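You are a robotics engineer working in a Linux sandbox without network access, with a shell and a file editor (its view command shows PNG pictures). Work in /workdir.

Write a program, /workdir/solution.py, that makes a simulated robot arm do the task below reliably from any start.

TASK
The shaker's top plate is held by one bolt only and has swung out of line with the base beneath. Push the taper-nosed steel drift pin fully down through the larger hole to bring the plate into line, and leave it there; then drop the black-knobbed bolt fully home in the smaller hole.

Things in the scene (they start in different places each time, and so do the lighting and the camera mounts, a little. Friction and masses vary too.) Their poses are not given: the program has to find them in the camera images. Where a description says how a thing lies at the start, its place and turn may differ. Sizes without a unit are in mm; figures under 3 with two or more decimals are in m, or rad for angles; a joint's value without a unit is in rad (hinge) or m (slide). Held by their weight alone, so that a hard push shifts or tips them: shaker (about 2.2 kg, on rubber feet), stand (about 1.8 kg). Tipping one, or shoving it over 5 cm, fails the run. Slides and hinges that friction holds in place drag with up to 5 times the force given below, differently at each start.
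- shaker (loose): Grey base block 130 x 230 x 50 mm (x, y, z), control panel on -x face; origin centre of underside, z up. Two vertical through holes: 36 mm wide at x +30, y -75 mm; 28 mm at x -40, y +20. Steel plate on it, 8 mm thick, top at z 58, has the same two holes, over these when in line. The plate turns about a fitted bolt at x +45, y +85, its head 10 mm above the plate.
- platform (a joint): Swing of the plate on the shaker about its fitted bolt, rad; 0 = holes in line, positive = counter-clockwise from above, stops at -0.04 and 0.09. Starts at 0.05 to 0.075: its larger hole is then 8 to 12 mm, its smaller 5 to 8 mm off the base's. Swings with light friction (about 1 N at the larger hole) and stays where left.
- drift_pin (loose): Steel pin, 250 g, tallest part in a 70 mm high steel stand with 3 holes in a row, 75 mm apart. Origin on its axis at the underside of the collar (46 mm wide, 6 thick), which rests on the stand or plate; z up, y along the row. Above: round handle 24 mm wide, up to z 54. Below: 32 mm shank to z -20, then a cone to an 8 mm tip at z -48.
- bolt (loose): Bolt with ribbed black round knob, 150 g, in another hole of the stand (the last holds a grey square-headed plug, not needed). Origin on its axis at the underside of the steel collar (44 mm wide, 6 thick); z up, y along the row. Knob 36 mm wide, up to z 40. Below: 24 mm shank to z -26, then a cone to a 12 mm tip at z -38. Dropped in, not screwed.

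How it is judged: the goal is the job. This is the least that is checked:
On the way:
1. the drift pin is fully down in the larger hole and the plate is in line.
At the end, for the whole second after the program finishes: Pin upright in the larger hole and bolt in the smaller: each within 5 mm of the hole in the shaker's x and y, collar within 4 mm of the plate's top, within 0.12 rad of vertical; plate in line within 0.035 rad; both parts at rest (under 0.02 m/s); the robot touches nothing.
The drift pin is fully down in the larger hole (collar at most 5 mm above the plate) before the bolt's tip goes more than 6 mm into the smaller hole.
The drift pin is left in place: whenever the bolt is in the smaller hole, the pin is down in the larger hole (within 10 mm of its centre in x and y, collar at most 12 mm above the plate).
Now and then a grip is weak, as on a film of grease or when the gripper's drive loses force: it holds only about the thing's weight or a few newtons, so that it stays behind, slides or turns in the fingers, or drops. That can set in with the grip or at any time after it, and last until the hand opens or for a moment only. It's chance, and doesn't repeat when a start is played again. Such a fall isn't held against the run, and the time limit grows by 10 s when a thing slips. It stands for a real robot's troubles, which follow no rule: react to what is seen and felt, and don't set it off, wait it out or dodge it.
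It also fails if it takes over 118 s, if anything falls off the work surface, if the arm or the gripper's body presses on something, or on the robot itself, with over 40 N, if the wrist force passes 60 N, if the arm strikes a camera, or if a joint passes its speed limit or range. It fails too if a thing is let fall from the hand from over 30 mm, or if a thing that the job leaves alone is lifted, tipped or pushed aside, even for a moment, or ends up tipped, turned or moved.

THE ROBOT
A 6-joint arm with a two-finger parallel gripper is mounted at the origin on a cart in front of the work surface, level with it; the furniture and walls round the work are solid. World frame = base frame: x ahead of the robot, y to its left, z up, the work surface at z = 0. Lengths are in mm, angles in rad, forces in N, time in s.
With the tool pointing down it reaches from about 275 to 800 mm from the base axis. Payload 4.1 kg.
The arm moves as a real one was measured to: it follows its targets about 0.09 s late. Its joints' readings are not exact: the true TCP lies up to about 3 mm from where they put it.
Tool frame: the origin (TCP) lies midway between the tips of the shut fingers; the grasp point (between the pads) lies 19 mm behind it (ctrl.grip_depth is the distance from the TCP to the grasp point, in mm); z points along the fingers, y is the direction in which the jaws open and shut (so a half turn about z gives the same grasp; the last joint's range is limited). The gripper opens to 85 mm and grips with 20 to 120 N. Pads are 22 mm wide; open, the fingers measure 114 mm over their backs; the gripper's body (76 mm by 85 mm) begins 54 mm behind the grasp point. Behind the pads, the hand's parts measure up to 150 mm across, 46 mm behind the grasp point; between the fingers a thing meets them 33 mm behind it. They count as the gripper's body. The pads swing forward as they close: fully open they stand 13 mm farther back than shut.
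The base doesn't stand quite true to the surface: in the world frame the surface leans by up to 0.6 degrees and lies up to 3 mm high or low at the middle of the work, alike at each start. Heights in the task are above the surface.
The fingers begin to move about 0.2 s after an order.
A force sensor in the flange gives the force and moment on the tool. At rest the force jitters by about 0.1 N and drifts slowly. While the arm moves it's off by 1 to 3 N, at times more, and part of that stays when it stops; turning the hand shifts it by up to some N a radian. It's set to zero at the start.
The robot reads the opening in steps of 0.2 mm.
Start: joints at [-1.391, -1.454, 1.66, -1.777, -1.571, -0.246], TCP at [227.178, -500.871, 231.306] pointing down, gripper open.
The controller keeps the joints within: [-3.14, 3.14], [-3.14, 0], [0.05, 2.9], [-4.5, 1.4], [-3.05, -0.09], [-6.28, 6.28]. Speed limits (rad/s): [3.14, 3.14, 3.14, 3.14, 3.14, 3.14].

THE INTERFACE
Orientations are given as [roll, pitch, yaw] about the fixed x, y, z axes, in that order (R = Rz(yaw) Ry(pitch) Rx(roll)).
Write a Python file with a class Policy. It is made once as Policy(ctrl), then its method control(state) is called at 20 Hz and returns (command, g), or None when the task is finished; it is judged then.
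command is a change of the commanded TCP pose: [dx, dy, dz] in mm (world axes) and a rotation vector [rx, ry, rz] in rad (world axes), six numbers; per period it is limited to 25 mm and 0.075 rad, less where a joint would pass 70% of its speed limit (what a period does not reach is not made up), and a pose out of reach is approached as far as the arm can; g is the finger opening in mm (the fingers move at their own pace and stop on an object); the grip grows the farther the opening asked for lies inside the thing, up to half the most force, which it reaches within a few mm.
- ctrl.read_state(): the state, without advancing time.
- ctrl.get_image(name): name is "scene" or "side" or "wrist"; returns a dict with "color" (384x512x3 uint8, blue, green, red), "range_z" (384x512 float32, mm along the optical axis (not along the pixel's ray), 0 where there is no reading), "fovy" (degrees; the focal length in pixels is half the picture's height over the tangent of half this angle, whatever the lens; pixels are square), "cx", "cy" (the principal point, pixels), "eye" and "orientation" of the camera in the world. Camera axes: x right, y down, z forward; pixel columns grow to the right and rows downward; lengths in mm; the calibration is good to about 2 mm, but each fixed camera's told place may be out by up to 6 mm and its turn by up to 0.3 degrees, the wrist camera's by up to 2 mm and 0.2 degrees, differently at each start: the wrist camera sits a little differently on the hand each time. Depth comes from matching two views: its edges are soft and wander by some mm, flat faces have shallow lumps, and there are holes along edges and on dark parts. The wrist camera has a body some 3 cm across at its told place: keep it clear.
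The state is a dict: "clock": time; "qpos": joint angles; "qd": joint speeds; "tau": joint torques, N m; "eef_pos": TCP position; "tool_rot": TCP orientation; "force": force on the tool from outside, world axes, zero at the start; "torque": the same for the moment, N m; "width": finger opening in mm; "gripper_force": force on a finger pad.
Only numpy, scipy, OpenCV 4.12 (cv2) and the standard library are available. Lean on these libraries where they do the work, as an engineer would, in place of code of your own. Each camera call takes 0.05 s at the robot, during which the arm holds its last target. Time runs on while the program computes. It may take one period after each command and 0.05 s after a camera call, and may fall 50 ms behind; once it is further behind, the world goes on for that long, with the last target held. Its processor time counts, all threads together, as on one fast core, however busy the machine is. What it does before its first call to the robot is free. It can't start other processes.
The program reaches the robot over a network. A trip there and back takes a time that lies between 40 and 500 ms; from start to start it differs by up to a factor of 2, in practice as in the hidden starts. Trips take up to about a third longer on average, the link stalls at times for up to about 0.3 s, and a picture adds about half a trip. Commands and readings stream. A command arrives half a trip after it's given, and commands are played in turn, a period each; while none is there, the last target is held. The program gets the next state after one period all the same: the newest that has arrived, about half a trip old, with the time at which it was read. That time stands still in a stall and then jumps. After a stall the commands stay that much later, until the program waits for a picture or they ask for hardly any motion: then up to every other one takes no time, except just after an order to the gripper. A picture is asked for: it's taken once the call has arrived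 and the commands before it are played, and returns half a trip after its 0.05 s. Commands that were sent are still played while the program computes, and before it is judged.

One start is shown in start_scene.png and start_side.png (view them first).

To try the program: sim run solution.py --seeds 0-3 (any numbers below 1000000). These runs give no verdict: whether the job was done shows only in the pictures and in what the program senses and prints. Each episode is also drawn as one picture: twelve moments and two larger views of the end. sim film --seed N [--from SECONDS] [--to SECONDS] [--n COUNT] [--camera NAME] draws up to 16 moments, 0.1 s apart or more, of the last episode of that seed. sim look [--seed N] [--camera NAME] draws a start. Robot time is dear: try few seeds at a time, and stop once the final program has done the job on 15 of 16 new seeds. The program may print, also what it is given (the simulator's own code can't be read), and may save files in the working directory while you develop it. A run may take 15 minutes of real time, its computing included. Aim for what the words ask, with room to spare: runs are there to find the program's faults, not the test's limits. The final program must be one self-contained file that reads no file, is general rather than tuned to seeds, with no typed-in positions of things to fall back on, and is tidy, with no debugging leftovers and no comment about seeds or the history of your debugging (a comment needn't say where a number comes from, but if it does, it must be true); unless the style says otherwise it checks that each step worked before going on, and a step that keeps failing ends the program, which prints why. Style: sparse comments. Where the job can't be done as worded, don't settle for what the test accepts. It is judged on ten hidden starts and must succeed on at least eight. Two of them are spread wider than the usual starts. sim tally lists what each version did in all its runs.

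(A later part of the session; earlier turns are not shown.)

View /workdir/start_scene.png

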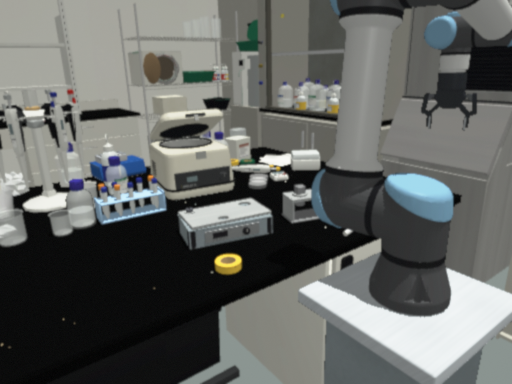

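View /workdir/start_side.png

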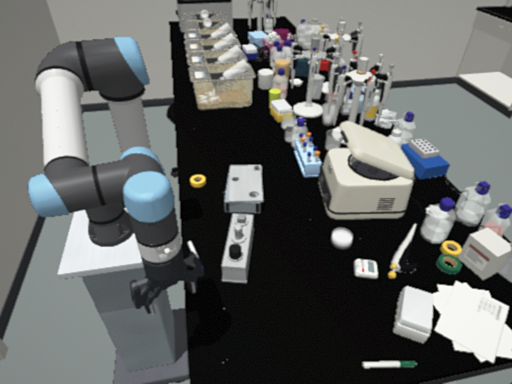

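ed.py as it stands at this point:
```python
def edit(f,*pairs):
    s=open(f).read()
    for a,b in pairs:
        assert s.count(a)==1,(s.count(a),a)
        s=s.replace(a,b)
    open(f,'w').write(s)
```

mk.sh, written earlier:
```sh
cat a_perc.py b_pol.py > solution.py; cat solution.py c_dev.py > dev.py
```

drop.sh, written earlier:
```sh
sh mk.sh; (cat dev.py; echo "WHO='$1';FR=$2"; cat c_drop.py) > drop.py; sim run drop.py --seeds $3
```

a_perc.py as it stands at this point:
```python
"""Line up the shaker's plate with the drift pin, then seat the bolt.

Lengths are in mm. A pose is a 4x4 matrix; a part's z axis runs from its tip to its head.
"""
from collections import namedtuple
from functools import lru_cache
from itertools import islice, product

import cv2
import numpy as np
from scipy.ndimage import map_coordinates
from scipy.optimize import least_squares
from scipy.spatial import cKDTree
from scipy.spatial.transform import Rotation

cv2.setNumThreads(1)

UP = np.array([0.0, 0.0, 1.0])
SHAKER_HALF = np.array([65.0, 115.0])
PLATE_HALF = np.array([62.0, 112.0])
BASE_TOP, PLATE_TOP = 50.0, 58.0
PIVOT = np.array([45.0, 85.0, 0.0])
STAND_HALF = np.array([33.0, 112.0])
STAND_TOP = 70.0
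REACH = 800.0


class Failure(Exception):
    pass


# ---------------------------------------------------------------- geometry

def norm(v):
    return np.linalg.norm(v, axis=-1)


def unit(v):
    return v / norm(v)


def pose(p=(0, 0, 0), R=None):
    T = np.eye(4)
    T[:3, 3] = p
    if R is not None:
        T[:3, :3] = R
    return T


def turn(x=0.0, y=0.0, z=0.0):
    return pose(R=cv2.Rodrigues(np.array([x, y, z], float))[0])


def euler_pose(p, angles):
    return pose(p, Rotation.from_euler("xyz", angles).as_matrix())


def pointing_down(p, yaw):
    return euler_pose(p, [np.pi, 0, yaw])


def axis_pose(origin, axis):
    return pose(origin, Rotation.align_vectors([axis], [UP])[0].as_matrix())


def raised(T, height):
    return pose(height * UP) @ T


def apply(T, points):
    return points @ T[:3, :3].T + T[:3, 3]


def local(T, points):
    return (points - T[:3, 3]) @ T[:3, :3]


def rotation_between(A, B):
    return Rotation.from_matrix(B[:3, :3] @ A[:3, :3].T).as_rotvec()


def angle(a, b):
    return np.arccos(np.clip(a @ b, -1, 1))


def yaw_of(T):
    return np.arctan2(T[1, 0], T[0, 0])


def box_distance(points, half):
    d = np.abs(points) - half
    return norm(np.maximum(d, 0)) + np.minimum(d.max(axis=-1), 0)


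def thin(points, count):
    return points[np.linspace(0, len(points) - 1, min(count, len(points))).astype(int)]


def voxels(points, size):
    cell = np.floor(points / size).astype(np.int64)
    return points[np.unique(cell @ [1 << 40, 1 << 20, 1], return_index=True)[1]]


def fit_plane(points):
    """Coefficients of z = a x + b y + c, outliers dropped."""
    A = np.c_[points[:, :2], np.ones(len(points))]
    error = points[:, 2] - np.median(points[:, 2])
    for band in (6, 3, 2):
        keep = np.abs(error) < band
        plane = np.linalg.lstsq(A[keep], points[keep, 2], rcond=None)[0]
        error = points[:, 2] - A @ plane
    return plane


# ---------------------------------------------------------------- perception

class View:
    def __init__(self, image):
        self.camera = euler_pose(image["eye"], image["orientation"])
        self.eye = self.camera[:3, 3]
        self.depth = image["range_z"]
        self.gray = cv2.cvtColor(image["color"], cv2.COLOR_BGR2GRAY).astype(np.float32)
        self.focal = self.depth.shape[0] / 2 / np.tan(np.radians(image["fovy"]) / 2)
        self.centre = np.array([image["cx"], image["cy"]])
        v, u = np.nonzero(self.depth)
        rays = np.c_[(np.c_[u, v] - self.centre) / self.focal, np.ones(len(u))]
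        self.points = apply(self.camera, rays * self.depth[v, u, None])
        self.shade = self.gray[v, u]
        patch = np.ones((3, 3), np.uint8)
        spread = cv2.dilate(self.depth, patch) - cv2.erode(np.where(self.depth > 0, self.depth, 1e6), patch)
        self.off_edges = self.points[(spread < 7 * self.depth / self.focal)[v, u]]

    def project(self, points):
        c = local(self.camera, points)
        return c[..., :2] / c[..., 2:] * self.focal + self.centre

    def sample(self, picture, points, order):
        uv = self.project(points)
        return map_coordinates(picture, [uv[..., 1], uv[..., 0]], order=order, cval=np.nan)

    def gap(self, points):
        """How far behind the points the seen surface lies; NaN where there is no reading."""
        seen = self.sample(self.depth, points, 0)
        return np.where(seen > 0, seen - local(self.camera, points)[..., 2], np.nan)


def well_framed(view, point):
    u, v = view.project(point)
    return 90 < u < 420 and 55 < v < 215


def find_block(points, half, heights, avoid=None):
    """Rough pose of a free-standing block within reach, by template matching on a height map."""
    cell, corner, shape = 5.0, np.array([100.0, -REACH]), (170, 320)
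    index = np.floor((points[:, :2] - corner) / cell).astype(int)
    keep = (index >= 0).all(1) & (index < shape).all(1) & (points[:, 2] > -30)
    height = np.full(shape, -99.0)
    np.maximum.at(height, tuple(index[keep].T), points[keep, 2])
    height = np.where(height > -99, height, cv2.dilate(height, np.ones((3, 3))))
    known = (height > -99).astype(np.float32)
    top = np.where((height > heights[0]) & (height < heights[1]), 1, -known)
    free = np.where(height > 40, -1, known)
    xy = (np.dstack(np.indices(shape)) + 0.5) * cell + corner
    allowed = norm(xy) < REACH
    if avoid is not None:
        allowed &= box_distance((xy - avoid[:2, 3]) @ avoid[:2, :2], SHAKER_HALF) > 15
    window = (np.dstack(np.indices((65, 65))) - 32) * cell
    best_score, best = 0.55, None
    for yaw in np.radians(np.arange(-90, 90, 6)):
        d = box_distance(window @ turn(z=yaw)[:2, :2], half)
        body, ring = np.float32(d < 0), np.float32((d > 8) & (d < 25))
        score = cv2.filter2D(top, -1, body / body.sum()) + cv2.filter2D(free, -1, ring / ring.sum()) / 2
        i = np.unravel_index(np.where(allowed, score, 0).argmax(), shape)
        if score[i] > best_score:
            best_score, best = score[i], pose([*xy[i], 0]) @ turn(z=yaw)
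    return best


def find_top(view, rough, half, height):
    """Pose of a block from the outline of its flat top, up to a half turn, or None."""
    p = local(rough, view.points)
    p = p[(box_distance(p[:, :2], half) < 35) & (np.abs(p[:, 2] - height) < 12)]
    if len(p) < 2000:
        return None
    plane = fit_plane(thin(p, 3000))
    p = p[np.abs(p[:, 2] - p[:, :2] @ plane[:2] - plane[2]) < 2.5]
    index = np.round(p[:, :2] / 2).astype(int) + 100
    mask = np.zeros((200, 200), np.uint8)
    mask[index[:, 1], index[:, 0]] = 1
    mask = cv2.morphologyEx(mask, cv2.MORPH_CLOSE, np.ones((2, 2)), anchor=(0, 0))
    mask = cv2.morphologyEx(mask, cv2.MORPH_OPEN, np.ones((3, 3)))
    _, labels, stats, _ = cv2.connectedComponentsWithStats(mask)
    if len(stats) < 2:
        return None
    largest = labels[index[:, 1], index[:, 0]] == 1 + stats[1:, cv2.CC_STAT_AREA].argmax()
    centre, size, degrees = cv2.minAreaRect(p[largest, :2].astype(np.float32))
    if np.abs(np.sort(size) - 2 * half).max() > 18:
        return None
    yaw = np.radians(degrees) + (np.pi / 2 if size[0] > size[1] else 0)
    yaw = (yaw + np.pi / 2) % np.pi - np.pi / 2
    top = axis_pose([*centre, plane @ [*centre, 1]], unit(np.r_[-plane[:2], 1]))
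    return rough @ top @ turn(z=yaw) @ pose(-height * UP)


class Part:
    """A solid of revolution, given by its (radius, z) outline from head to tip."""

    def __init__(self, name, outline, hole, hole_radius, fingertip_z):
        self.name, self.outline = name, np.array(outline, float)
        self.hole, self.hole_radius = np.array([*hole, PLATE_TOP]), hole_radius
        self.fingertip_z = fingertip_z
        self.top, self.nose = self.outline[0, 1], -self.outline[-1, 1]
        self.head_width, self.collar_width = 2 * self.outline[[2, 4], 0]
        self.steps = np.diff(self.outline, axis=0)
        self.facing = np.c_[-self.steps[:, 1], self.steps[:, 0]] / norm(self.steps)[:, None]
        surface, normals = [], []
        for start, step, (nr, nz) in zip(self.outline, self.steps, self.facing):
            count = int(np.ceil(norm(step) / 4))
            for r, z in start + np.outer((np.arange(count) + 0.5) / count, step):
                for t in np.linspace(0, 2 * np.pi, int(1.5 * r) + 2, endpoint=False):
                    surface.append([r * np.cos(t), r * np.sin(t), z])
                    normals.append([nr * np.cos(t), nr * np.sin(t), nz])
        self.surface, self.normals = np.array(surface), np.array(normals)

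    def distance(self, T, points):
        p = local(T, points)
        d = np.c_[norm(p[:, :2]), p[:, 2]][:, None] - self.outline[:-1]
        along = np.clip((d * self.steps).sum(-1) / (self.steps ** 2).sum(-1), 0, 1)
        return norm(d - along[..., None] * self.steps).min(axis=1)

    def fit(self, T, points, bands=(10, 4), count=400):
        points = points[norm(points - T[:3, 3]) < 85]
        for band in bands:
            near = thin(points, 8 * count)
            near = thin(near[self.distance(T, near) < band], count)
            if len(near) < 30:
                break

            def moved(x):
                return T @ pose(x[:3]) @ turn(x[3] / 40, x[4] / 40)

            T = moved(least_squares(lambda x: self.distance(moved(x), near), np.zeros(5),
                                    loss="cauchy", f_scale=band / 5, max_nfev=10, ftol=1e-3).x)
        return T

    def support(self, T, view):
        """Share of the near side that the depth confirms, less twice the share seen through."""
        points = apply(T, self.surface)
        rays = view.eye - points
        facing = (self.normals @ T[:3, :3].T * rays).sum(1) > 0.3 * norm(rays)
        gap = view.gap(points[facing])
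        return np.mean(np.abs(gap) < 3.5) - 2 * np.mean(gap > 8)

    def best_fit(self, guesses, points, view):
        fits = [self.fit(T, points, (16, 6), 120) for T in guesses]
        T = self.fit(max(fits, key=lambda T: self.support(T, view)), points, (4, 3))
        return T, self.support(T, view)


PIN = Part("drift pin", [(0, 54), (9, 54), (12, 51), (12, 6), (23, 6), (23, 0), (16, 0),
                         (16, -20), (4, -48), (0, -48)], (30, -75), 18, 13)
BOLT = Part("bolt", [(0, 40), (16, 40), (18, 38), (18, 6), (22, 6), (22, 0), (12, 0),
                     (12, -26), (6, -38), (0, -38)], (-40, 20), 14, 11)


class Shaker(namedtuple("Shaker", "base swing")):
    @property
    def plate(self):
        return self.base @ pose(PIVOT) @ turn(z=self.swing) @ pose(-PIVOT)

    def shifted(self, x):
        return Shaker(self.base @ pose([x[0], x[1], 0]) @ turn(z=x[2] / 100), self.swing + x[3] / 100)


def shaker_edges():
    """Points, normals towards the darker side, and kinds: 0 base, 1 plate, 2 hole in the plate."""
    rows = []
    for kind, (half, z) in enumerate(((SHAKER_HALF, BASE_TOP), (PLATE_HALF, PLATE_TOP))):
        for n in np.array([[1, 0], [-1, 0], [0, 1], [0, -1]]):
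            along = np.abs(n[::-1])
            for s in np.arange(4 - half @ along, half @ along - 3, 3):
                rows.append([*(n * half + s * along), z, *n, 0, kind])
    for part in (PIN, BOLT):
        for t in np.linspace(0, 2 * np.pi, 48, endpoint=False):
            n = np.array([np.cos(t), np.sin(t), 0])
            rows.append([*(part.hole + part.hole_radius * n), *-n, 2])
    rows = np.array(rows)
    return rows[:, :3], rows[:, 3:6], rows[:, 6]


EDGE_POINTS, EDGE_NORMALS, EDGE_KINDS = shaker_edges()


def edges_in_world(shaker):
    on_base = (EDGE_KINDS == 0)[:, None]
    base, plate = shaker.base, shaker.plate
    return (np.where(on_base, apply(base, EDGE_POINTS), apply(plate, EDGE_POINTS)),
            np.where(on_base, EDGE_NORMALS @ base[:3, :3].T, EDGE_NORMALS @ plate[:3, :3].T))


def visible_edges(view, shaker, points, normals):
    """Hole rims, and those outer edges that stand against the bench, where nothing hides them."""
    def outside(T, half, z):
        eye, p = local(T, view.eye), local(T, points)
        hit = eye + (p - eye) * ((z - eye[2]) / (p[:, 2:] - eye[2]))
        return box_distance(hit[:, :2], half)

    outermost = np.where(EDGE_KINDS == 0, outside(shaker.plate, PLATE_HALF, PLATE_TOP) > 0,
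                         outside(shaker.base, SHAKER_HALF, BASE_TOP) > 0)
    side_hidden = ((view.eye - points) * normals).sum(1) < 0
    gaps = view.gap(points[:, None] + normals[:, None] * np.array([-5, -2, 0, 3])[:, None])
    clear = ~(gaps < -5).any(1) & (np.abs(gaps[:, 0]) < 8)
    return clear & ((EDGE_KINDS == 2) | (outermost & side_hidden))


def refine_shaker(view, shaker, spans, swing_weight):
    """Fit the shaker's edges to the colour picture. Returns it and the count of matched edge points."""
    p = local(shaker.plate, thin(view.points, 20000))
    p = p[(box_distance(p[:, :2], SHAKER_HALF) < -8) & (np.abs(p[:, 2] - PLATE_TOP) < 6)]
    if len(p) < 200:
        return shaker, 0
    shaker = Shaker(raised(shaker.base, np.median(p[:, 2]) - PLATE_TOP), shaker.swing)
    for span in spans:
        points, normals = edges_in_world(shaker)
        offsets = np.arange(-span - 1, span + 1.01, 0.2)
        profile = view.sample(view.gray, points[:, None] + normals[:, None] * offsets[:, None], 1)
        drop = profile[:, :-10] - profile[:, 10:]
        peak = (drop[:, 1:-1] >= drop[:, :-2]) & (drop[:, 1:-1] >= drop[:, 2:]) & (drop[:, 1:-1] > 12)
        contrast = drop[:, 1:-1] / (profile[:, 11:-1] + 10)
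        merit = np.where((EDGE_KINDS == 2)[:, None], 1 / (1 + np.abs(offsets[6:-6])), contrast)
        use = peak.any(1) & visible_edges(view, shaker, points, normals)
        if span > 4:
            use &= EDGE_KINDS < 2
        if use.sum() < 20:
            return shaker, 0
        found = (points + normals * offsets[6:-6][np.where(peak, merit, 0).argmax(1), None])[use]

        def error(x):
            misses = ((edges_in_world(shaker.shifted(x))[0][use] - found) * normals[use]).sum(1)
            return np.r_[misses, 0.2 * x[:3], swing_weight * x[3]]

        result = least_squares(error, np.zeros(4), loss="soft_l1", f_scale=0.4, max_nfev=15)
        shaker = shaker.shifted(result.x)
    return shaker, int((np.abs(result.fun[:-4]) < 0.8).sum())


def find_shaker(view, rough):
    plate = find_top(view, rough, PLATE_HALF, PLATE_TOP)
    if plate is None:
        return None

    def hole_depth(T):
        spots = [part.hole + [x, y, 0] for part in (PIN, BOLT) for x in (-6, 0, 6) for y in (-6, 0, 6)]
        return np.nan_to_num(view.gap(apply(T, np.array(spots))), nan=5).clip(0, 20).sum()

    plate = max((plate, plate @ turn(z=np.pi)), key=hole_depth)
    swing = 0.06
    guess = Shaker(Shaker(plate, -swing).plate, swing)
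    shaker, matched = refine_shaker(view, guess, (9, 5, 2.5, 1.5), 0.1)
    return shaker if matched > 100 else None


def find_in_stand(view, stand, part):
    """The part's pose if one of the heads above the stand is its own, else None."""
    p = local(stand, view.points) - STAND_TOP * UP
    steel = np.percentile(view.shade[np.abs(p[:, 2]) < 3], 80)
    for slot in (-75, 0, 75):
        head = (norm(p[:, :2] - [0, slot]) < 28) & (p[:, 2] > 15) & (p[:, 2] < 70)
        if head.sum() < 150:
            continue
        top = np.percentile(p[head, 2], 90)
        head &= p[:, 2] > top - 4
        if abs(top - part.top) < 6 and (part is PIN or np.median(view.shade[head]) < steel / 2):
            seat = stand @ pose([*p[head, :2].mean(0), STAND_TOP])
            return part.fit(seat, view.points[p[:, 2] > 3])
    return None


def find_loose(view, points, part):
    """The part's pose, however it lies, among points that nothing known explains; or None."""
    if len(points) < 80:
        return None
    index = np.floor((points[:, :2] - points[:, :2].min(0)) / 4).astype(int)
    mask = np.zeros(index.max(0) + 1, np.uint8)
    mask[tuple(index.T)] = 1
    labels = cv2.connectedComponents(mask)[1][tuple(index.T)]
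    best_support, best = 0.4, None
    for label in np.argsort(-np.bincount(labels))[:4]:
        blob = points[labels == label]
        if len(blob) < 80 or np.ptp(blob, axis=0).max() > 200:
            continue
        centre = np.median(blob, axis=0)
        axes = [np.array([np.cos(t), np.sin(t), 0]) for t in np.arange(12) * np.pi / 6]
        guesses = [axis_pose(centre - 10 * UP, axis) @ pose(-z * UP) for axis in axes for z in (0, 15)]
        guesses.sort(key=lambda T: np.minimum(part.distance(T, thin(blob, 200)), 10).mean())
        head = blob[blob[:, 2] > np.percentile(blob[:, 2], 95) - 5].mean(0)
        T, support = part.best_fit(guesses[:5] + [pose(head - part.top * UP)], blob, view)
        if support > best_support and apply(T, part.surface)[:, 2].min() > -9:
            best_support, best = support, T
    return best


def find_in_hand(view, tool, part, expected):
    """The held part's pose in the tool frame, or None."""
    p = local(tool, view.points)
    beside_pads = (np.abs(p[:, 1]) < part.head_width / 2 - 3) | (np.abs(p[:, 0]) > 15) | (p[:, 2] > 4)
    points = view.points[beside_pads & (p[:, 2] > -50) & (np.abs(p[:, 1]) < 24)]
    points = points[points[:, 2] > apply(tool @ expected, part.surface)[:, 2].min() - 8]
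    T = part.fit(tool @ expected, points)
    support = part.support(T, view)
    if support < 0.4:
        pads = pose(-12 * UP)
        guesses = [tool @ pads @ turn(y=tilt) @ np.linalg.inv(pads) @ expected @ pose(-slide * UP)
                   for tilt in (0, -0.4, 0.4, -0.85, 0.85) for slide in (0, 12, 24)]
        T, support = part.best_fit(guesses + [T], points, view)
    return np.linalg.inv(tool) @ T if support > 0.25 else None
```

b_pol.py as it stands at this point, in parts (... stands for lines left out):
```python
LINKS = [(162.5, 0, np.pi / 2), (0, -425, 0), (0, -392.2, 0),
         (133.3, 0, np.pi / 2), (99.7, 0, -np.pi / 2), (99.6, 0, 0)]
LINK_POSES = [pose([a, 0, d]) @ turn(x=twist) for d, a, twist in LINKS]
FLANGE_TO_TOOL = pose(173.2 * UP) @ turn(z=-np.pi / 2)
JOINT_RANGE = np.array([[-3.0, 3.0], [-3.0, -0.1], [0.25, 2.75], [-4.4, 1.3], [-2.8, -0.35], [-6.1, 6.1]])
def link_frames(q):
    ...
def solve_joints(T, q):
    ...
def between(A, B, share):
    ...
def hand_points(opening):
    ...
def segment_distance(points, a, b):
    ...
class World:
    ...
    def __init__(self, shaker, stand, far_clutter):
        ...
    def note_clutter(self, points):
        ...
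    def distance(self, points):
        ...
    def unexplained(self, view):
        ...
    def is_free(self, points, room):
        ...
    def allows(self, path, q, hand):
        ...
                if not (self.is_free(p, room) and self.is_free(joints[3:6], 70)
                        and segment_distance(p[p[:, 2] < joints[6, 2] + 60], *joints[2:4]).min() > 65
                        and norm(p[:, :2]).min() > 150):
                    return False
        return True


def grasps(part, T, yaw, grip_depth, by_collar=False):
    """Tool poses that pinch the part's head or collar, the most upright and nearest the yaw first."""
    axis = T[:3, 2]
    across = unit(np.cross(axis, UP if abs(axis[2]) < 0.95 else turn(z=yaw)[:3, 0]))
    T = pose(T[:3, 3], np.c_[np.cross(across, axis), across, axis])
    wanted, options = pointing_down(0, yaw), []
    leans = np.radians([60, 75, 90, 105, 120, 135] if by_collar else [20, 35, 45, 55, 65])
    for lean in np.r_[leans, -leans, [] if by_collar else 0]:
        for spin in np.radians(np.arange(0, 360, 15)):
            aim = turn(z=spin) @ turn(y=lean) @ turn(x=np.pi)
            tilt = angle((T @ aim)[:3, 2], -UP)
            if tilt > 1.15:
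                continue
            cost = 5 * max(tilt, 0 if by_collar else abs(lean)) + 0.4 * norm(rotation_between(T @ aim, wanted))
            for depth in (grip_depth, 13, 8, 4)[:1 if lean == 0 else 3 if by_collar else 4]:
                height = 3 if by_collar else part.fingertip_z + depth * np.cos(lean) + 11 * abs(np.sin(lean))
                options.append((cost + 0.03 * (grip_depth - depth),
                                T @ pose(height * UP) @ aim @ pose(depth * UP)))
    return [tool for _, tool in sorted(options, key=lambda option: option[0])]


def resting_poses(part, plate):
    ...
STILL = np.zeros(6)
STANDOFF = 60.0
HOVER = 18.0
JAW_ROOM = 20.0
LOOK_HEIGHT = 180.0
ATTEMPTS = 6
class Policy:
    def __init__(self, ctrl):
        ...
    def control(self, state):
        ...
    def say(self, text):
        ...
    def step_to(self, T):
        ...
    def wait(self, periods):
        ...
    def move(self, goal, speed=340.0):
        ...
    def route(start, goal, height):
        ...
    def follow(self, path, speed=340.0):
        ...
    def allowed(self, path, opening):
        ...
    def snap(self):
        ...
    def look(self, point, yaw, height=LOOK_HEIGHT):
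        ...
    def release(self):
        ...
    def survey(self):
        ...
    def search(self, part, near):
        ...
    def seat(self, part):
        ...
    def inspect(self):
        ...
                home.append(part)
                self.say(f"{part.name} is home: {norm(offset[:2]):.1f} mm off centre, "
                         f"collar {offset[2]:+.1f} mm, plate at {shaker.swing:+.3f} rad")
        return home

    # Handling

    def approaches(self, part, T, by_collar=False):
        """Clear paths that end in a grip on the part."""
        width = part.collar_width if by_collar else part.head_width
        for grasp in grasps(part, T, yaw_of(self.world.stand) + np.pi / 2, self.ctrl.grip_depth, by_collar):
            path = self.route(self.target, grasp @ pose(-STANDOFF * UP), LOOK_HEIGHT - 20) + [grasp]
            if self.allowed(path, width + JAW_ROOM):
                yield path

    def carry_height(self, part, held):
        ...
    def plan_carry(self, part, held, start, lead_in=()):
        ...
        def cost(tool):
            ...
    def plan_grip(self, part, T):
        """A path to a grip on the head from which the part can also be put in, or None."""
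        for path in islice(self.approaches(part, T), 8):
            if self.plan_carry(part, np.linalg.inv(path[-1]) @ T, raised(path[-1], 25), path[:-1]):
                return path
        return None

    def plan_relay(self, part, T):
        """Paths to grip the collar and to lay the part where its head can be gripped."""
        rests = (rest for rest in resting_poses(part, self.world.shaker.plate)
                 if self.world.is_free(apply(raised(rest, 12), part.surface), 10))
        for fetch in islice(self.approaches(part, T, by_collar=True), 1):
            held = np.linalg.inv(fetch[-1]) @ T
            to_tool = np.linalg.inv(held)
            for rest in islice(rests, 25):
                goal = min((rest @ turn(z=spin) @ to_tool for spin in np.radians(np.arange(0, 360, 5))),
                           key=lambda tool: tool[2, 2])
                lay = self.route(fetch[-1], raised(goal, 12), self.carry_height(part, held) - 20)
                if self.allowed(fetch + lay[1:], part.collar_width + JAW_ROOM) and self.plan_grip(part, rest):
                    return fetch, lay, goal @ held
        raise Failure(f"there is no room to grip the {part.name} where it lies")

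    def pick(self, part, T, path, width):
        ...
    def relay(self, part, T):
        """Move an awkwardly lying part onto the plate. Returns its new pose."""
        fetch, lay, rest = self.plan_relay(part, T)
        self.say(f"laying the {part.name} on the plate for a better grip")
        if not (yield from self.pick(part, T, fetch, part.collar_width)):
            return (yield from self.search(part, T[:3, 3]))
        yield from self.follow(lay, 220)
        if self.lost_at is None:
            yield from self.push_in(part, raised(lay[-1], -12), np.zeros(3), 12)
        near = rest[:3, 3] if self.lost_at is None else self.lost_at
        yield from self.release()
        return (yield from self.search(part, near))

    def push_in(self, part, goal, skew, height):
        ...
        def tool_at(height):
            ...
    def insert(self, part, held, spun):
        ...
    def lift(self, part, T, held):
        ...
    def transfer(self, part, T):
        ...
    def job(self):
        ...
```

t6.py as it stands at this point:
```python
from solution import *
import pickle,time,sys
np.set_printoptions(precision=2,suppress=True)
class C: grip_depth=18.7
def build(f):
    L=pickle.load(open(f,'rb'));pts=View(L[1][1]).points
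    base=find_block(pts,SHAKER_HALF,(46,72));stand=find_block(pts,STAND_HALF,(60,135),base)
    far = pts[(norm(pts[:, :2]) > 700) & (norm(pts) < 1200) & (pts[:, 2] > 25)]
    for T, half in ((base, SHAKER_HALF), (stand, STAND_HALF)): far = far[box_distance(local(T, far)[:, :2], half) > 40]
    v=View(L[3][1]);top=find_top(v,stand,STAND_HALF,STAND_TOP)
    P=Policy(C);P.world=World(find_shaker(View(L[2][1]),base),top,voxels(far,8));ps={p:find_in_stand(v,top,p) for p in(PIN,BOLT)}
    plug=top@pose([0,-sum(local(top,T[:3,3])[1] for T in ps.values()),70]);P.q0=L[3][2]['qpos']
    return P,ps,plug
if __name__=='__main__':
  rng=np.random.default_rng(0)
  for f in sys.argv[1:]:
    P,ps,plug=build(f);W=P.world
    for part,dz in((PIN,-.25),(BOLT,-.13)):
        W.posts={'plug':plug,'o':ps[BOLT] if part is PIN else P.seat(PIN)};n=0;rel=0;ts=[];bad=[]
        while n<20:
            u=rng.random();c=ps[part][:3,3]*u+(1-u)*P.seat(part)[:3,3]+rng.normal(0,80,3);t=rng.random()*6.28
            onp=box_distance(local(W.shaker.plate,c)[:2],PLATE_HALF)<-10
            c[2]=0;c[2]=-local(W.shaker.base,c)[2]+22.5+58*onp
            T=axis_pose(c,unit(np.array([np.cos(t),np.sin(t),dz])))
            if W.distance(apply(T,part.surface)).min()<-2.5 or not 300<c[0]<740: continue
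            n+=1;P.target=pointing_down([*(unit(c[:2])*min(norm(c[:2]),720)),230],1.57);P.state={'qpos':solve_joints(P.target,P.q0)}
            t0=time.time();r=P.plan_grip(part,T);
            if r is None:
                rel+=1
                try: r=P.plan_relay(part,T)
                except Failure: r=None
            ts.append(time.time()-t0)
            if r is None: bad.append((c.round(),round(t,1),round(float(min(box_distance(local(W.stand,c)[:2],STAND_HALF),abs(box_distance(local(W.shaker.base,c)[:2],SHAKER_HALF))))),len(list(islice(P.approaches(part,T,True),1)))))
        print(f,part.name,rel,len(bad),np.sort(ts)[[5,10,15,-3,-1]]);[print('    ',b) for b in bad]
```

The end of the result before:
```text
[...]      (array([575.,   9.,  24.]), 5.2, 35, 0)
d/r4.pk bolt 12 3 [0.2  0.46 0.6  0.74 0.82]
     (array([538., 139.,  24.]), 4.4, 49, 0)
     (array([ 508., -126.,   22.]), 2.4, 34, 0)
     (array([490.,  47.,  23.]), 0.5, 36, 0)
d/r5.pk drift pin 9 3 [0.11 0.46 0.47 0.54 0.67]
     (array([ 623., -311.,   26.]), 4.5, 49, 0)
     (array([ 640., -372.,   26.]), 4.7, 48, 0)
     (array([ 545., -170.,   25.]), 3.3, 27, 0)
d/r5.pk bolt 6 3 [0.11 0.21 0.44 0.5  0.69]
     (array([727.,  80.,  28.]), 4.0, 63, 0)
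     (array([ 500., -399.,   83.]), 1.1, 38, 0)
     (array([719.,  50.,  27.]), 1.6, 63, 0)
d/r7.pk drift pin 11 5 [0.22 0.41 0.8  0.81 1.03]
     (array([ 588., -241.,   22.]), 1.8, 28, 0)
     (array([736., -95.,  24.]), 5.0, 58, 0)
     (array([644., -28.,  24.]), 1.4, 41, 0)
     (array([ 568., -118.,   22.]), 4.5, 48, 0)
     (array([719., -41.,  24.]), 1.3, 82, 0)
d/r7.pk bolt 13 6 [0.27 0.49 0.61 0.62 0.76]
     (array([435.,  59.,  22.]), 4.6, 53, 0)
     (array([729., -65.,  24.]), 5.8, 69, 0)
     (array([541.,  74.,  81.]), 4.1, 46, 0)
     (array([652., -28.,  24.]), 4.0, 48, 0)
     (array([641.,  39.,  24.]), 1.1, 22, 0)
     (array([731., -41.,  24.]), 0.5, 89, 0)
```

```bash
cd /workdir; python3 - <<'E'
from ed import edit
edit('a_perc.py',
("        self.head_width, self.collar_width = 2 * self.outline[[2, 4], 0]\n","""        self.head_width, collar_width = 2 * self.outline[[2, 4], 0]
        self.fitting_grip = Grip(self.head_width, (0, 20, 35, 45, 55, 65), None)
        self.moving_grips = (Grip(collar_width, (60, 75, 90, 105, 120, 135), 3),
                             Grip(self.head_width, (75, 90, 105), self.top - 15))
"""),
("class Part:","""# leans: degrees between the fingers and the part's axis; height: along it, None for close to the collar
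Grip = namedtuple("Grip", "width leans height")


class Part:"""))
edit('b_pol.py',
("def grasps(part, T, yaw, grip_depth, by_collar=False):","def grasps(part, T, grip, yaw, grip_depth):"),
("Tool poses that pinch the part's head or collar,","Tool poses that give the grip,"),
("""    leans = np.radians([60, 75, 90, 105, 120, 135] if by_collar else [20, 35, 45, 55, 65])
    for lean in np.r_[leans, -leans, [] if by_collar else 0]:
""","""    for lean in np.radians(np.union1d(grip.leans, np.negative(grip.leans))):
"""),
("0 if by_collar else abs(lean)) + 0.4 * norm(rotation_between(T @ aim, wanted))","0 if grip.height else abs(lean))\n            cost += 0.4 * norm(rotation_between(T @ aim, wanted))"),
("(grip_depth, 13, 8, 4)[:1 if lean == 0 else 3 if by_collar else 4]:","(grip_depth, 13, 8, 4) if lean else (grip_depth,):"),
("3 if by_collar else part.fingertip_z","grip.height or part.fingertip_z"),
("def approaches(self, part, T, by_collar=False):","def approaches(self, part, T, grip):"),
("        width = part.collar_width if by_collar else part.head_width\n",""),
("grasps(part, T, yaw_of(self.world.stand) + np.pi / 2, self.ctrl.grip_depth, by_collar)","grasps(part, T, grip, yaw_of(self.world.stand) + np.pi / 2, self.ctrl.grip_depth)"),
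("self.allowed(path, width + JAW_ROOM)","self.allowed(path, grip.width + JAW_ROOM)"),
("self.approaches(part, T), 8","self.approaches(part, T, part.fitting_grip), 8"),
('''"""Paths to grip the collar and to lay the part where its head can be gripped."""
        rests = (rest for rest in resting_poses(part, self.world.shaker.plate)
                 if self.world.is_free(apply(raised(rest, 12), part.surface), 10))
        for fetch in islice(self.approaches(part, T, by_collar=True), 1):
''','''"""A grip, and paths to fetch the part with it and lay it where it can be gripped for fitting."""
        for grip in part.moving_grips:
            fetch = next(self.approaches(part, T, grip), None)
            if fetch is None:
                continue
            rests = (rest for rest in resting_poses(part, self.world.shaker.plate)
                     if self.world.is_free(apply(raised(rest, 12), part.surface), 10))
'''),
("part.collar_width + JAW_ROOM) and","grip.width + JAW_ROOM) and"),
("return fetch, lay, goal @ held","return grip, fetch, lay"),
("fetch, lay, rest = self","grip, fetch, lay = self"),
("fetch, part.collar_width)","fetch, grip.width)"),
("near = rest[:3, 3] if","near = self.target[:3, 3] if"),
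)
edit('t6.py',(",len(list(islice(P.approaches(part,T,True),1)))",""))
E
sh mk.sh; OMP_NUM_THREADS=1 python3 t6.py d/r4.pk d/r5.pk d/r7.pk | grep pk; sh drop.sh bolt 0.3 4;  sh drop.sh 'drift pin' 0.35 6
```

```text
d/r4.pk drift pin 13 3 [0.3  0.35 0.41 0.69 0.93]
d/r4.pk bolt 12 2 [0.16 0.41 0.53 0.74 1.21]
d/r5.pk drift pin 9 3 [0.17 0.47 0.75 0.81 0.9 ]
d/r5.pk bolt 6 3 [0.1  0.15 0.42 0.73 0.76]
d/r7.pk drift pin 11 4 [0.17 0.37 0.79 0.91 1.06]
d/r7.pk bolt 13 4 [0.27 0.43 0.76 0.77 0.88]
seed 4: ran (72.27 s, 1.53 s of it while the program computed)
  peaks (forces smoothed over 0.04 s; joint_speed as a share of its limit): {'wrist_N': 13.32, 'joint_speed': 0.42}
  printed:
       shaker d [ 1.57 -0.22  0.03] 0.0668 236
      5.9 s  plate is 0.067 rad out of line
       grip 13.68 22.610000000000003 59.1 [ 647.44 -227.62   84.19]
       inhand (array([-0.26, -1.42, 13.4 ]), array([ 0.01,  0.01, -1.  ]), 'exp', array([-0., -0., 13.]), np.float64(0.57))
       inhand (array([-0.06, -1.11, 13.44]), array([ 0.  ,  0.01, -1.  ]), 'exp', array([-0.26, -1.42, 13.4 ]), np.float64(0.56))
       shaker d [-2.32 -0.66  0.01] 0.0666 163
       push 19.2 28.8 h -0.54 side 4.2 z 12.0
       shaker d [ 0.13 -0.28  0.04] -0.0059 78
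       shaker d [-0.17  1.09  0.02] 0.01 107
     31.8 s  drift pin is home: 0.4 mm off centre, collar +0.0 mm, plate at +0.010 rad
       inhand (array([ 0.07, -1.08, 11.59]), array([ 0.01,  0.  , -1.  ]), 'exp', array([ 0., -0., 11.]), np.float64(0.64))
       grip 39.91 39.269999999999996 0.0 [600.75 -28.64 182.67]
     40.4 s  the bolt slipped out of the hand
     45.1 s  found the bolt, 1.69 rad from upright
       grip 50.55 34.17000000000001 60.4 [ 453.79 -193.07    8.61]
       inhand (array([-22.65,  -0.73,   3.43]), array([ 0.83, -0.01, -0.56]), 'exp', array([-22.5 ,   0.  ,   2.75]), np.float64(0.79))
       inhand (array([-22.81,  -0.75,   3.41]), array([ 0.83, -0.01, -0.56]), 'exp', array([-22.65,  -0.73,   3.43]), np.float64(0.81))
       shaker d [2.21 0.66 1.81] 0.01 73
       push 57.8 66.2 h -0.89 side 2.9 z 15.1
       shaker d [-2.17 -2.01 -1.76] -0.0055 30
       shaker d [-1.29 -1.59 -1.75] 0.0061 55
     70.6 s  drift pin is home: 2.2 mm off centre, collar -0.0 mm, plate at +0.006 rad
     70.6 s  bolt is home: 0.6 mm off centre, collar -0.2 mm, plate at +0.006 rad
     70.6 s  done
        d/r8.pk 16
seed 4 drawn, picture: /workdir/pics/film_9_4.png
1 run
seed 6: ran (96.27 s, 3.73 s of it while the program computed)
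  peaks (forces smoothed over 0.04 s; joint_speed as a share of its limit): {'wrist_N': 16.84, 'joint_speed': 0.37}
  printed:
       shaker d [1.33 0.63 0.04] 0.0705 240
      5.8 s  plate is 0.070 rad out of line
       grip 13.88 22.610000000000003 59.0 [589.08 -89.85  86.68]
       inhand (array([ 0.24, -0.68, 13.42]), array([-0.  ,  0.01, -1.  ]), 'exp', array([-0., -0., 13.]), np.float64(0.58))
       grip 17.68 27.540000000000003 0.0 [545.37  31.6  197.4 ]
     18.5 s  the drift pin slipped out of the hand
       shaker d [-1.76 -0.18  0.05] 0.0752 226
       shaker d [-1.78 -0.18  0.06] 0.0752 222
     25.6 s  found the drift pin, 1.81 rad from upright
     25.6 s  laying the drift pin on the plate for a better grip
       grip 31.07 43.35 59.9 [434.71  12.82   6.12]
       push 36.3 39.8 h -1.3 side 3.9 z 16.1
     42.8 s  found the drift pin, 1.82 rad from upright
       inhand (array([-21.99,  -0.23,   7.84]), array([ 0.83, -0.01, -0.56]), 'exp', array([-21.79,   0.  ,   7.26]), np.float64(0.51))
       inhand (array([-22.11,  -0.48,   7.7 ]), array([ 0.83, -0.01, -0.56]), 'exp', array([-21.99,  -0.23,   7.84]), np.float64(0.53))
       shaker d [ 0.16 -0.96 -0.02] 0.0665 27
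       push 54.9 65.0 h -0.67 side 9.5 z 10.3
       shaker d [ 0.31 -0.58  0.02] -0.0038 79
       shaker d [ 0.3   0.71 -0.  ] 0.0069 97
     71.7 s  drift pin is home: 1.1 mm off centre, collar -0.2 mm, plate at +0.007 rad
       inhand (array([ 0.02, -0.99, 11.71]), array([-0.  ,  0.01, -1.  ]), 'exp', array([ 0.,  0., 11.]), np.float64(0.55))
       inhand (array([-0.17, -1.11, 11.53]), array([ 0.  ,  0.02, -1.  ]), 'exp', array([ 0.02, -0.99, 11.71]), np.float64(0.48))
       shaker d [-0.12  0.01 -0.43] 0.0071 85
       push 83.3 91.5 h -0.41 side 3.8 z 16.4
       shaker d [ 0.38 -0.37  0.48] 0.0124 77
       shaker d [ 0.3  -0.32  0.48] 0.0135 78
     94.6 s  drift pin is home: 0.5 mm off centre, collar -0.1 mm, plate at +0.013 rad
     94.6 s  bolt is home: 0.9 mm off centre, collar -0.3 mm, plate at +0.013 rad
     94.6 s  done
        d/r9.pk 19
seed 6 drawn, picture: /workdir/pics/film_10_6.png
1 run
```

View /workdir/pics/film_10_6.png

```bash
cd /workdir; cat b_pol.py | sed -n '/the job/,$p'
```

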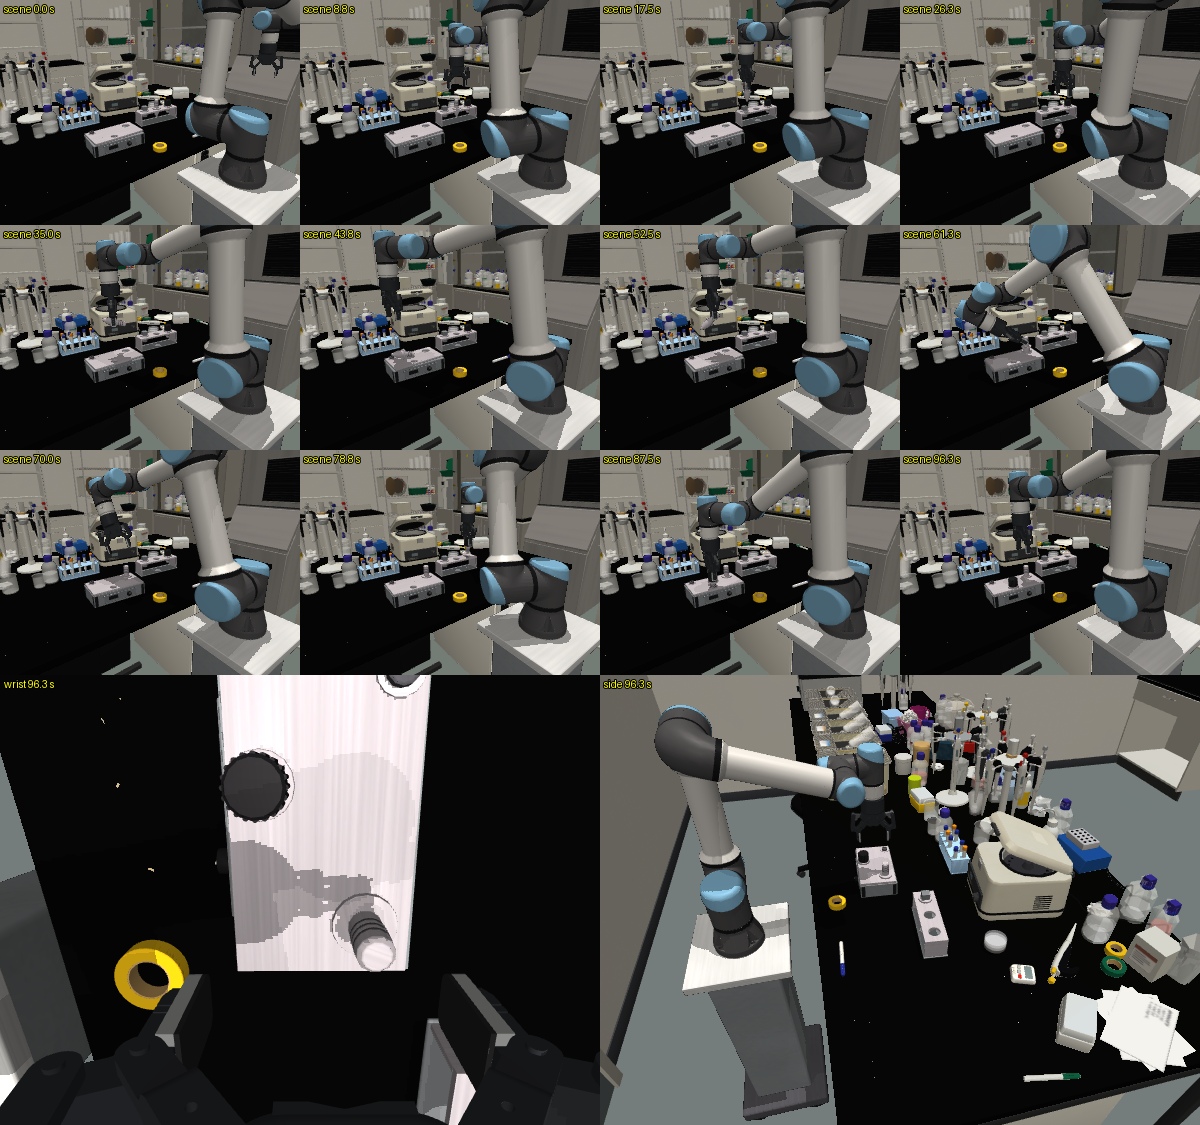

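```text
# ---------------------------------------------------------------- the job

STILL = np.zeros(6)
STANDOFF = 60.0
HOVER = 18.0
JAW_ROOM = 20.0
LOOK_HEIGHT = 180.0
ATTEMPTS = 6


class Policy:
    def __init__(self, ctrl):
        self.ctrl = ctrl
        self.opening = 85.0
        self.grip_width = None
        self.lost_at = None
        self.steps = self.job()

    def control(self, state):
        self.state = state
        if self.grip_width and self.lost_at is None and state["width"] < self.grip_width - 6:
            self.lost_at = np.array(state["eef_pos"])
        try:
            return next(self.steps), self.opening
        except StopIteration:
            return None
        except Failure as reason:
            print("Stopped:", reason)
            return None

    def say(self, text):
        print(f"{self.state['clock']:5.1f} s  {text}")

    # Motion

    def step_to(self, T):
        command = np.r_[T[:3, 3] - self.target[:3, 3], rotation_between(self.target, T)]
        self.target = T
        return command

    def wait(self, periods):
        for _ in range(periods):
            yield STILL

    def move(self, goal, speed=340.0):
        start = self.target
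        distance, rotation = norm(goal[:3, 3] - start[:3, 3]), norm(rotation_between(start, goal))
        seconds = max(1.5 * distance / speed, 1.5 * rotation / 1.2,
                      np.sqrt(6 * distance / (4 * speed)), np.sqrt(6 * rotation / 4))
        count = 1 + int(20 * seconds)
        for u in np.arange(1, count + 1) / count:
            yield self.step_to(between(start, goal, u * u * (3 - 2 * u)))

    @staticmethod
    def route(start, goal, height):
        """Waypoints that cross over to the goal no lower than the given TCP height."""
        return [start] + [raised(T, max(0, height - T[2, 3])) for T in (start, goal)] + [goal]

    def follow(self, path, speed=340.0):
        for T in path[1:]:
            if self.grip_width and self.lost_at is not None:
                return
            if not np.allclose(T, self.target, atol=1e-6):
                yield from self.move(T, speed)

    def allowed(self, path, opening):
        return self.world.allows(path, self.state["qpos"], hand_points(opening))

    def snap(self):
        """A wrist picture once the arm is at rest, and the tool's pose in it."""
        yield from self.wait(6)
        view = View(self.ctrl.get_image("wrist"))
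        yield STILL
        tool = view.camera @ self.camera_to_tool
        if norm(tool[:3, 3] - self.target[:3, 3]) > 3 or norm(rotation_between(tool, self.target)) > 0.015:
            yield from self.wait(15)
            self.target = euler_pose(self.state["eef_pos"], self.state["tool_rot"])
        return view, tool

    def look(self, point, yaw, height=LOOK_HEIGHT):
        """A picture centred on the point from above, or None if the arm can't get there."""
        for extra in (0, np.pi, np.pi / 2, -np.pi / 2):
            goal = pointing_down([*point[:2], height], yaw + extra) @ pose([-25, 0, 0])
            path = self.route(self.target, goal, LOOK_HEIGHT)
            if self.allowed(path[1:], 85):
                self.opening = 85.0
                yield from self.follow(path)
                view, _ = yield from self.snap()
                return view
        return None

    def release(self):
        self.opening, self.grip_width = self.grip_width + JAW_ROOM, None
        yield from self.wait(10)
        for _ in range(40):
            if self.state["width"] > self.opening - 4:
                break
            yield STILL
        else:
            raise Failure("the fingers don't open")
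        if self.target[2, 2] > -0.99:
            yield from self.move(self.target @ pose(-STANDOFF * UP), 200)

    # Finding things

    def survey(self):
        """Locate the shaker and the stand. Returns the poses of the pin and the bolt."""
        self.target = euler_pose(self.state["eef_pos"], self.state["tool_rot"])
        self.camera_to_tool = np.linalg.inv(View(self.ctrl.get_image("wrist")).camera) @ self.target
        points = np.empty((0, 3))
        for camera in ("side", "scene"):
            points = np.vstack([points, View(self.ctrl.get_image(camera)).points])
            base = find_block(points, SHAKER_HALF, (46, 72))
            stand = find_block(points, STAND_HALF, (60, 135), avoid=base)
            if base is not None and stand is not None:
                break
        else:
            raise Failure("the fixed cameras don't show the shaker and the stand")
        far = points[(norm(points[:, :2]) > 700) & (norm(points) < 1200) & (points[:, 2] > 25)]
        for T, half in ((base, SHAKER_HALF), (stand, STAND_HALF)):
            far = far[box_distance(local(T, far)[:, :2], half) > 40]
        world = self.world = World(Shaker(base, 0), stand, voxels(far, 8))

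        for height in (LOOK_HEIGHT, LOOK_HEIGHT + 50, LOOK_HEIGHT + 100):
            view = yield from self.look(base[:3, 3], yaw_of(base), height)
            shaker = view and find_shaker(view, base)
            if shaker:
                break
        else:
            raise Failure("can't make out the shaker's plate and base")
        world.shaker = shaker
        self.say(f"plate is {shaker.swing:.3f} rad out of line")

        for height in (LOOK_HEIGHT, LOOK_HEIGHT + 50, LOOK_HEIGHT + 100):
            view = yield from self.look(stand[:3, 3], yaw_of(stand), height)
            top = view and find_top(view, stand, STAND_HALF, STAND_TOP)
            poses = {} if top is None else {part: find_in_stand(view, top, part) for part in (PIN, BOLT)}
            if poses and all(T is not None for T in poses.values()):
                break
        else:
            raise Failure("can't make out the pin and the bolt in the stand")
        world.stand = top
        plug_y = -sum(local(top, T[:3, 3])[1] for T in poses.values())
        world.posts = {"plug": top @ pose([0, plug_y, STAND_TOP]), **poses}
        return poses

    def search(self, part, near):
        """Look for a part that has left the hand, starting near the given point."""
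        yaw = yaw_of(self.target)
        for offset in ((0, 0), (-190, 0), (190, 0), (0, -320), (0, 320),
                       (-190, -320), (190, -320), (190, 320), (-190, 320)):
            spot = near[:2] + turn(z=yaw)[:2, :2] @ offset
            spot = unit(spot) * np.clip(norm(spot), 350, 720)
            for height in (LOOK_HEIGHT + 50, LOOK_HEIGHT, LOOK_HEIGHT):
                view = yield from self.look(spot, yaw, height)
                if view is None:
                    break
                points = self.world.unexplained(view)
                T = find_loose(view, points, part)
                if T is None:
                    break
                if well_framed(view, T[:3, 3]):
                    self.world.note_clutter(points[part.distance(T, points) > 10])
                    self.say(f"found the {part.name}, {angle(T[:3, 2], UP):.2f} rad from upright")
                    return T
                spot = T[:2, 3]
        raise Failure(f"can't find the {part.name}")

    def seat(self, part):
        return self.world.shaker.base @ pose(part.hole)

    def inspect(self):
        """Look the shaker over. Returns the parts that are home in it."""
        world = self.world
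        middle = apply(world.shaker.base, (PIN.hole + BOLT.hole) / 2)
        view = yield from self.look(middle, yaw_of(world.shaker.base) + np.pi / 2)
        if view is None:
            raise Failure("can't get above the shaker")
        fits = [refine_shaker(view, Shaker(world.shaker.base, swing), (9, 5, 2.5, 1.5), 0.1)
                for swing in (0, world.shaker.swing)]
        shaker, matched = max(fits, key=lambda fit: fit[1])
        if matched < 30:
            raise Failure("can't make out the shaker any more")
        world.shaker = shaker
        above = view.points[local(shaker.base, view.points)[:, 2] > PLATE_TOP + 3]
        home = []
        for part in (PIN, BOLT):
            T = part.fit(self.seat(part), above)
            offset = local(self.seat(part), T[:3, 3])
            if (part.support(T, view) > 0.35 and norm(offset[:2]) < 4.5 and abs(offset[2]) < 2.5
                    and angle(T[:3, 2], UP) < 0.1):
                home.append(part)
                self.say(f"{part.name} is home: {norm(offset[:2]):.1f} mm off centre, "
                         f"collar {offset[2]:+.1f} mm, plate at {shaker.swing:+.3f} rad")
        return home

    # Handling

    def approaches(self, part, T, grip):
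        """Clear paths that end in a grip on the part."""
        for grasp in grasps(part, T, grip, yaw_of(self.world.stand) + np.pi / 2, self.ctrl.grip_depth):
            path = self.route(self.target, grasp @ pose(-STANDOFF * UP), LOOK_HEIGHT - 20) + [grasp]
            if self.allowed(path, grip.width + JAW_ROOM):
                yield path

    def carry_height(self, part, held):
        tallest = max(post[2, 3] for post in self.world.posts.values()) + PIN.top
        return tallest + part.nose + norm(held[:3, 3]) + (8 if held[2, 2] < -0.9 else 25)

    def plan_carry(self, part, held, start, lead_in=()):
        """A path that ends with the held part home in its hole, or None."""
        seat, to_tool = self.seat(part), np.linalg.inv(held)
        wanted = pointing_down(0, yaw_of(seat) + np.pi / 2)

        def cost(tool):
            # The pin pushes the plate along the shaker's x, so the pads should face that way.
            sideways = abs(tool[:3, 1] @ seat[:3, 1]) if part is PIN else 0
            return (sideways + 0.3 * norm(rotation_between(start, tool))
                    + 0.2 * norm(rotation_between(wanted, tool)))

        goals = [seat @ turn(z=spin) @ to_tool for spin in np.radians(np.arange(0, 360, 10))]
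        for goal in sorted(goals, key=cost):
            path = self.route(start, raised(goal, part.nose + HOVER), self.carry_height(part, held)) + [goal]
            if self.allowed([*lead_in, *path[1:]], part.head_width + JAW_ROOM):
                return path
        return None

    def plan_grip(self, part, T):
        """A path to a grip on the head from which the part can also be put in, or None."""
        for path in islice(self.approaches(part, T, part.fitting_grip), 8):
            if self.plan_carry(part, np.linalg.inv(path[-1]) @ T, raised(path[-1], 25), path[:-1]):
                return path
        return None

    def plan_relay(self, part, T):
        """A grip, and paths to fetch the part with it and lay it where it can be gripped for fitting."""
        for grip in part.moving_grips:
            fetch = next(self.approaches(part, T, grip), None)
            if fetch is None:
                continue
            rests = (rest for rest in resting_poses(part, self.world.shaker.plate)
                     if self.world.is_free(apply(raised(rest, 12), part.surface), 10))
            held = np.linalg.inv(fetch[-1]) @ T
            to_tool = np.linalg.inv(held)
            for rest in islice(rests, 25):
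                goal = min((rest @ turn(z=spin) @ to_tool for spin in np.radians(np.arange(0, 360, 5))),
                           key=lambda tool: tool[2, 2])
                lay = self.route(fetch[-1], raised(goal, 12), self.carry_height(part, held) - 20)
                if self.allowed(fetch + lay[1:], grip.width + JAW_ROOM) and self.plan_grip(part, rest):
                    return grip, fetch, lay
        raise Failure(f"there is no room to grip the {part.name} where it lies")

    def pick(self, part, T, path, width):
        """Follow the path and close on the part. Returns whether it was there and was caught."""
        self.opening = width + JAW_ROOM
        yield from self.follow(path[:-1])
        view, _ = yield from self.snap()
        seen = part.fit(T, view.points[self.world.distance(view.points) > 3])
        middle = apply(path[-1], -12 * UP)
        shift = apply(seen, local(T, middle) * UP) - apply(T, local(T, middle) * UP)
        if part.support(seen, view) < 0.3 or norm(shift) > 9 or angle(seen[:3, 2], T[:3, 2]) > 0.15:
            return False
        if T[2, 2] < 0.9:
            shift[2] = max(shift[2], -1)
        yield from self.move(pose(shift) @ path[-1], 100)
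        self.opening = width - 14
        yield from self.wait(10)
        for _ in range(24):
            if self.state["gripper_force"] > 40 or self.state["width"] < width - 6:
                break
            yield STILL
        self.grip_width, self.lost_at = width, None
        if abs(self.state["width"] - width) > 5:
            yield from self.release()
            return False
        return True

    def relay(self, part, T):
        """Move an awkwardly lying part onto the plate. Returns its new pose."""
        grip, fetch, lay = self.plan_relay(part, T)
        self.say(f"laying the {part.name} on the plate for a better grip")
        if not (yield from self.pick(part, T, fetch, grip.width)):
            return (yield from self.search(part, T[:3, 3]))
        yield from self.follow(lay, 220)
        if self.lost_at is None:
            yield from self.push_in(part, raised(lay[-1], -12), np.zeros(3), 12)
        near = self.target[:3, 3] if self.lost_at is None else self.lost_at
        yield from self.release()
        return (yield from self.search(part, near))

    def push_in(self, part, goal, skew, height):
        """Lower the tool to the goal, by feel from the given height. Returns the height it stopped at.

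        skew is the offset of the plate's hole from the one beneath it.
        """
        axis = self.world.shaker.base[:3, 2]
        # Enter between the two holes, then lean on the base's hole so that the plate ends over it.
        lean = -2.5 * unit(skew) if part is PIN and norm(skew) > 1 else np.zeros(3)
        heights = [3, 7, 13, part.nose - 26, part.nose - 8]
        sideways = np.array([0 * skew, lean, lean, 0 * skew, skew / 2])

        def tool_at(height):
            return pose(height * axis + give + [np.interp(height, heights, s) for s in sideways.T]) @ goal

        give = np.zeros(3)
        unloaded = np.array(self.state["force"])
        yield from self.move(tool_at(height), 100)
        for _ in range(400):
            force = self.state["force"] - unloaded
            push = force @ axis
            reached = (self.state["eef_pos"] - goal[:3, 3]) @ axis
            if push > (9 if reached < 2.5 else 18) or reached < -3.5 or self.lost_at is not None:
                break
            side = force - push * axis
            if norm(side) > 7:
                give += 0.015 * (norm(side) - 7) * unit(side)
            # Readings come late, so the target's lead over them is what bounds the force.
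            lead = np.clip(reached + 1.2, 1.4, 3.3)
            height = np.clip(reached - lead, height - 0.7, height)
            yield self.step_to(tool_at(height))
        yield from self.move(tool_at(max(height, reached)), 100)
        return reached

    def insert(self, part, held, spun):
        """From over the hole, seat the held part. Stops early if it leaves the hand."""
        world = self.world
        spin = np.linalg.inv(self.seat(part)) @ spun
        for _ in range(3):
            if self.lost_at is None:
                view, tool = yield from self.snap()
            if self.lost_at is not None:
                return
            seen = find_in_hand(view, tool, part, held)
            held = held if seen is None else seen
            shaker, matched = refine_shaker(view, world.shaker, (7, 2.5, 1.5), 3)
            if matched > 40:
                world.shaker = shaker
            seat = self.seat(part)
            skew = apply(world.shaker.plate, part.hole) - seat[:3, 3]
            height = yield from self.push_in(part, seat @ spin @ np.linalg.inv(held), skew, part.nose + 4)
            if height < 2.5 or self.lost_at is not None:
                return
            view, tool = yield from self.snap()
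            seen = find_in_hand(view, tool, part, held)
            if seen is not None and norm(local(seat, (tool @ seen)[:3, 3])) < 5:
                return
            self.say(f"the {part.name} stuck {height:.0f} mm short")
            yield from self.move(raised(self.target, part.nose + HOVER - height), 100)
        raise Failure(f"the {part.name} won't go into its hole")

    def lift(self, part, T, held):
        """Lift the gripped part clear. Returns its pose in the hand, or None if it was left behind."""
        source, in_hole = self.target @ held, T[2, 2] > 0.9
        if in_hole:
            yield from self.move(pose((part.nose + HOVER) * T[:3, 2]) @ self.target, 120)
        else:
            yield from self.move(raised(self.target, 25), 80)
        view, tool = yield from self.snap()
        if self.lost_at is not None:
            return None
        seen = find_in_hand(view, tool, part, held)
        seen = held if seen is None else seen
        if T[2, 2] > 0.99 and (norm(seen[:3, 3] - held[:3, 3]) > 7 or self.state["gripper_force"] < 25):
            yield from self.push_in(part, source @ np.linalg.inv(seen), np.zeros(3), 12)
            return None
        return seen

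    def transfer(self, part, T):
        """One try at taking the part from T to its hole. Returns its new pose, or None once it is home."""
        world = self.world
        path = self.plan_grip(part, T)
        if path is None:
            return (yield from self.relay(part, T))
        if not (yield from self.pick(part, T, path, part.head_width)):
            self.say(f"missed the {part.name}")
            return (yield from self.search(part, T[:3, 3]))
        held = yield from self.lift(part, T, np.linalg.inv(path[-1]) @ T)
        if held is None:
            self.say(f"the grip on the {part.name} is too weak to lift it")
            yield from self.release()
            return T if T[2, 2] > 0.99 else (yield from self.search(part, T[:3, 3]))
        path = self.plan_carry(part, held, self.target)
        if path is None:
            raise Failure(f"there is no room to put the {part.name} in as it is held")
        yield from self.follow(path[:-1], 260)
        yield from self.insert(part, held, path[-1] @ held)
        seat = self.seat(part)[:3, 3]
        near = seat if self.lost_at is None else self.lost_at
        if self.lost_at is not None:
            self.say(f"the {part.name} slipped out of the hand")
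        yield from self.release()
        if norm((near - seat)[:2]) < 40:
            home = yield from self.inspect()
            if part is BOLT and PIN not in home:
                raise Failure("the drift pin is no longer down in its hole")
            if part in home and abs(world.shaker.swing) < 0.03:
                return None
        return (yield from self.search(part, near))

    def job(self):
        poses = yield from self.survey()
        for part in (PIN, BOLT):
            T = poses[part]
            del self.world.posts[part]
            for _ in range(ATTEMPTS):
                T = yield from self.transfer(part, T)
                if T is None:
                    break
            else:
                raise Failure(f"the {part.name} is not home after {ATTEMPTS} tries")
            self.world.posts[part] = self.seat(part)
            self.world.note_clutter(np.empty((0, 3)))
        self.say("done")
```

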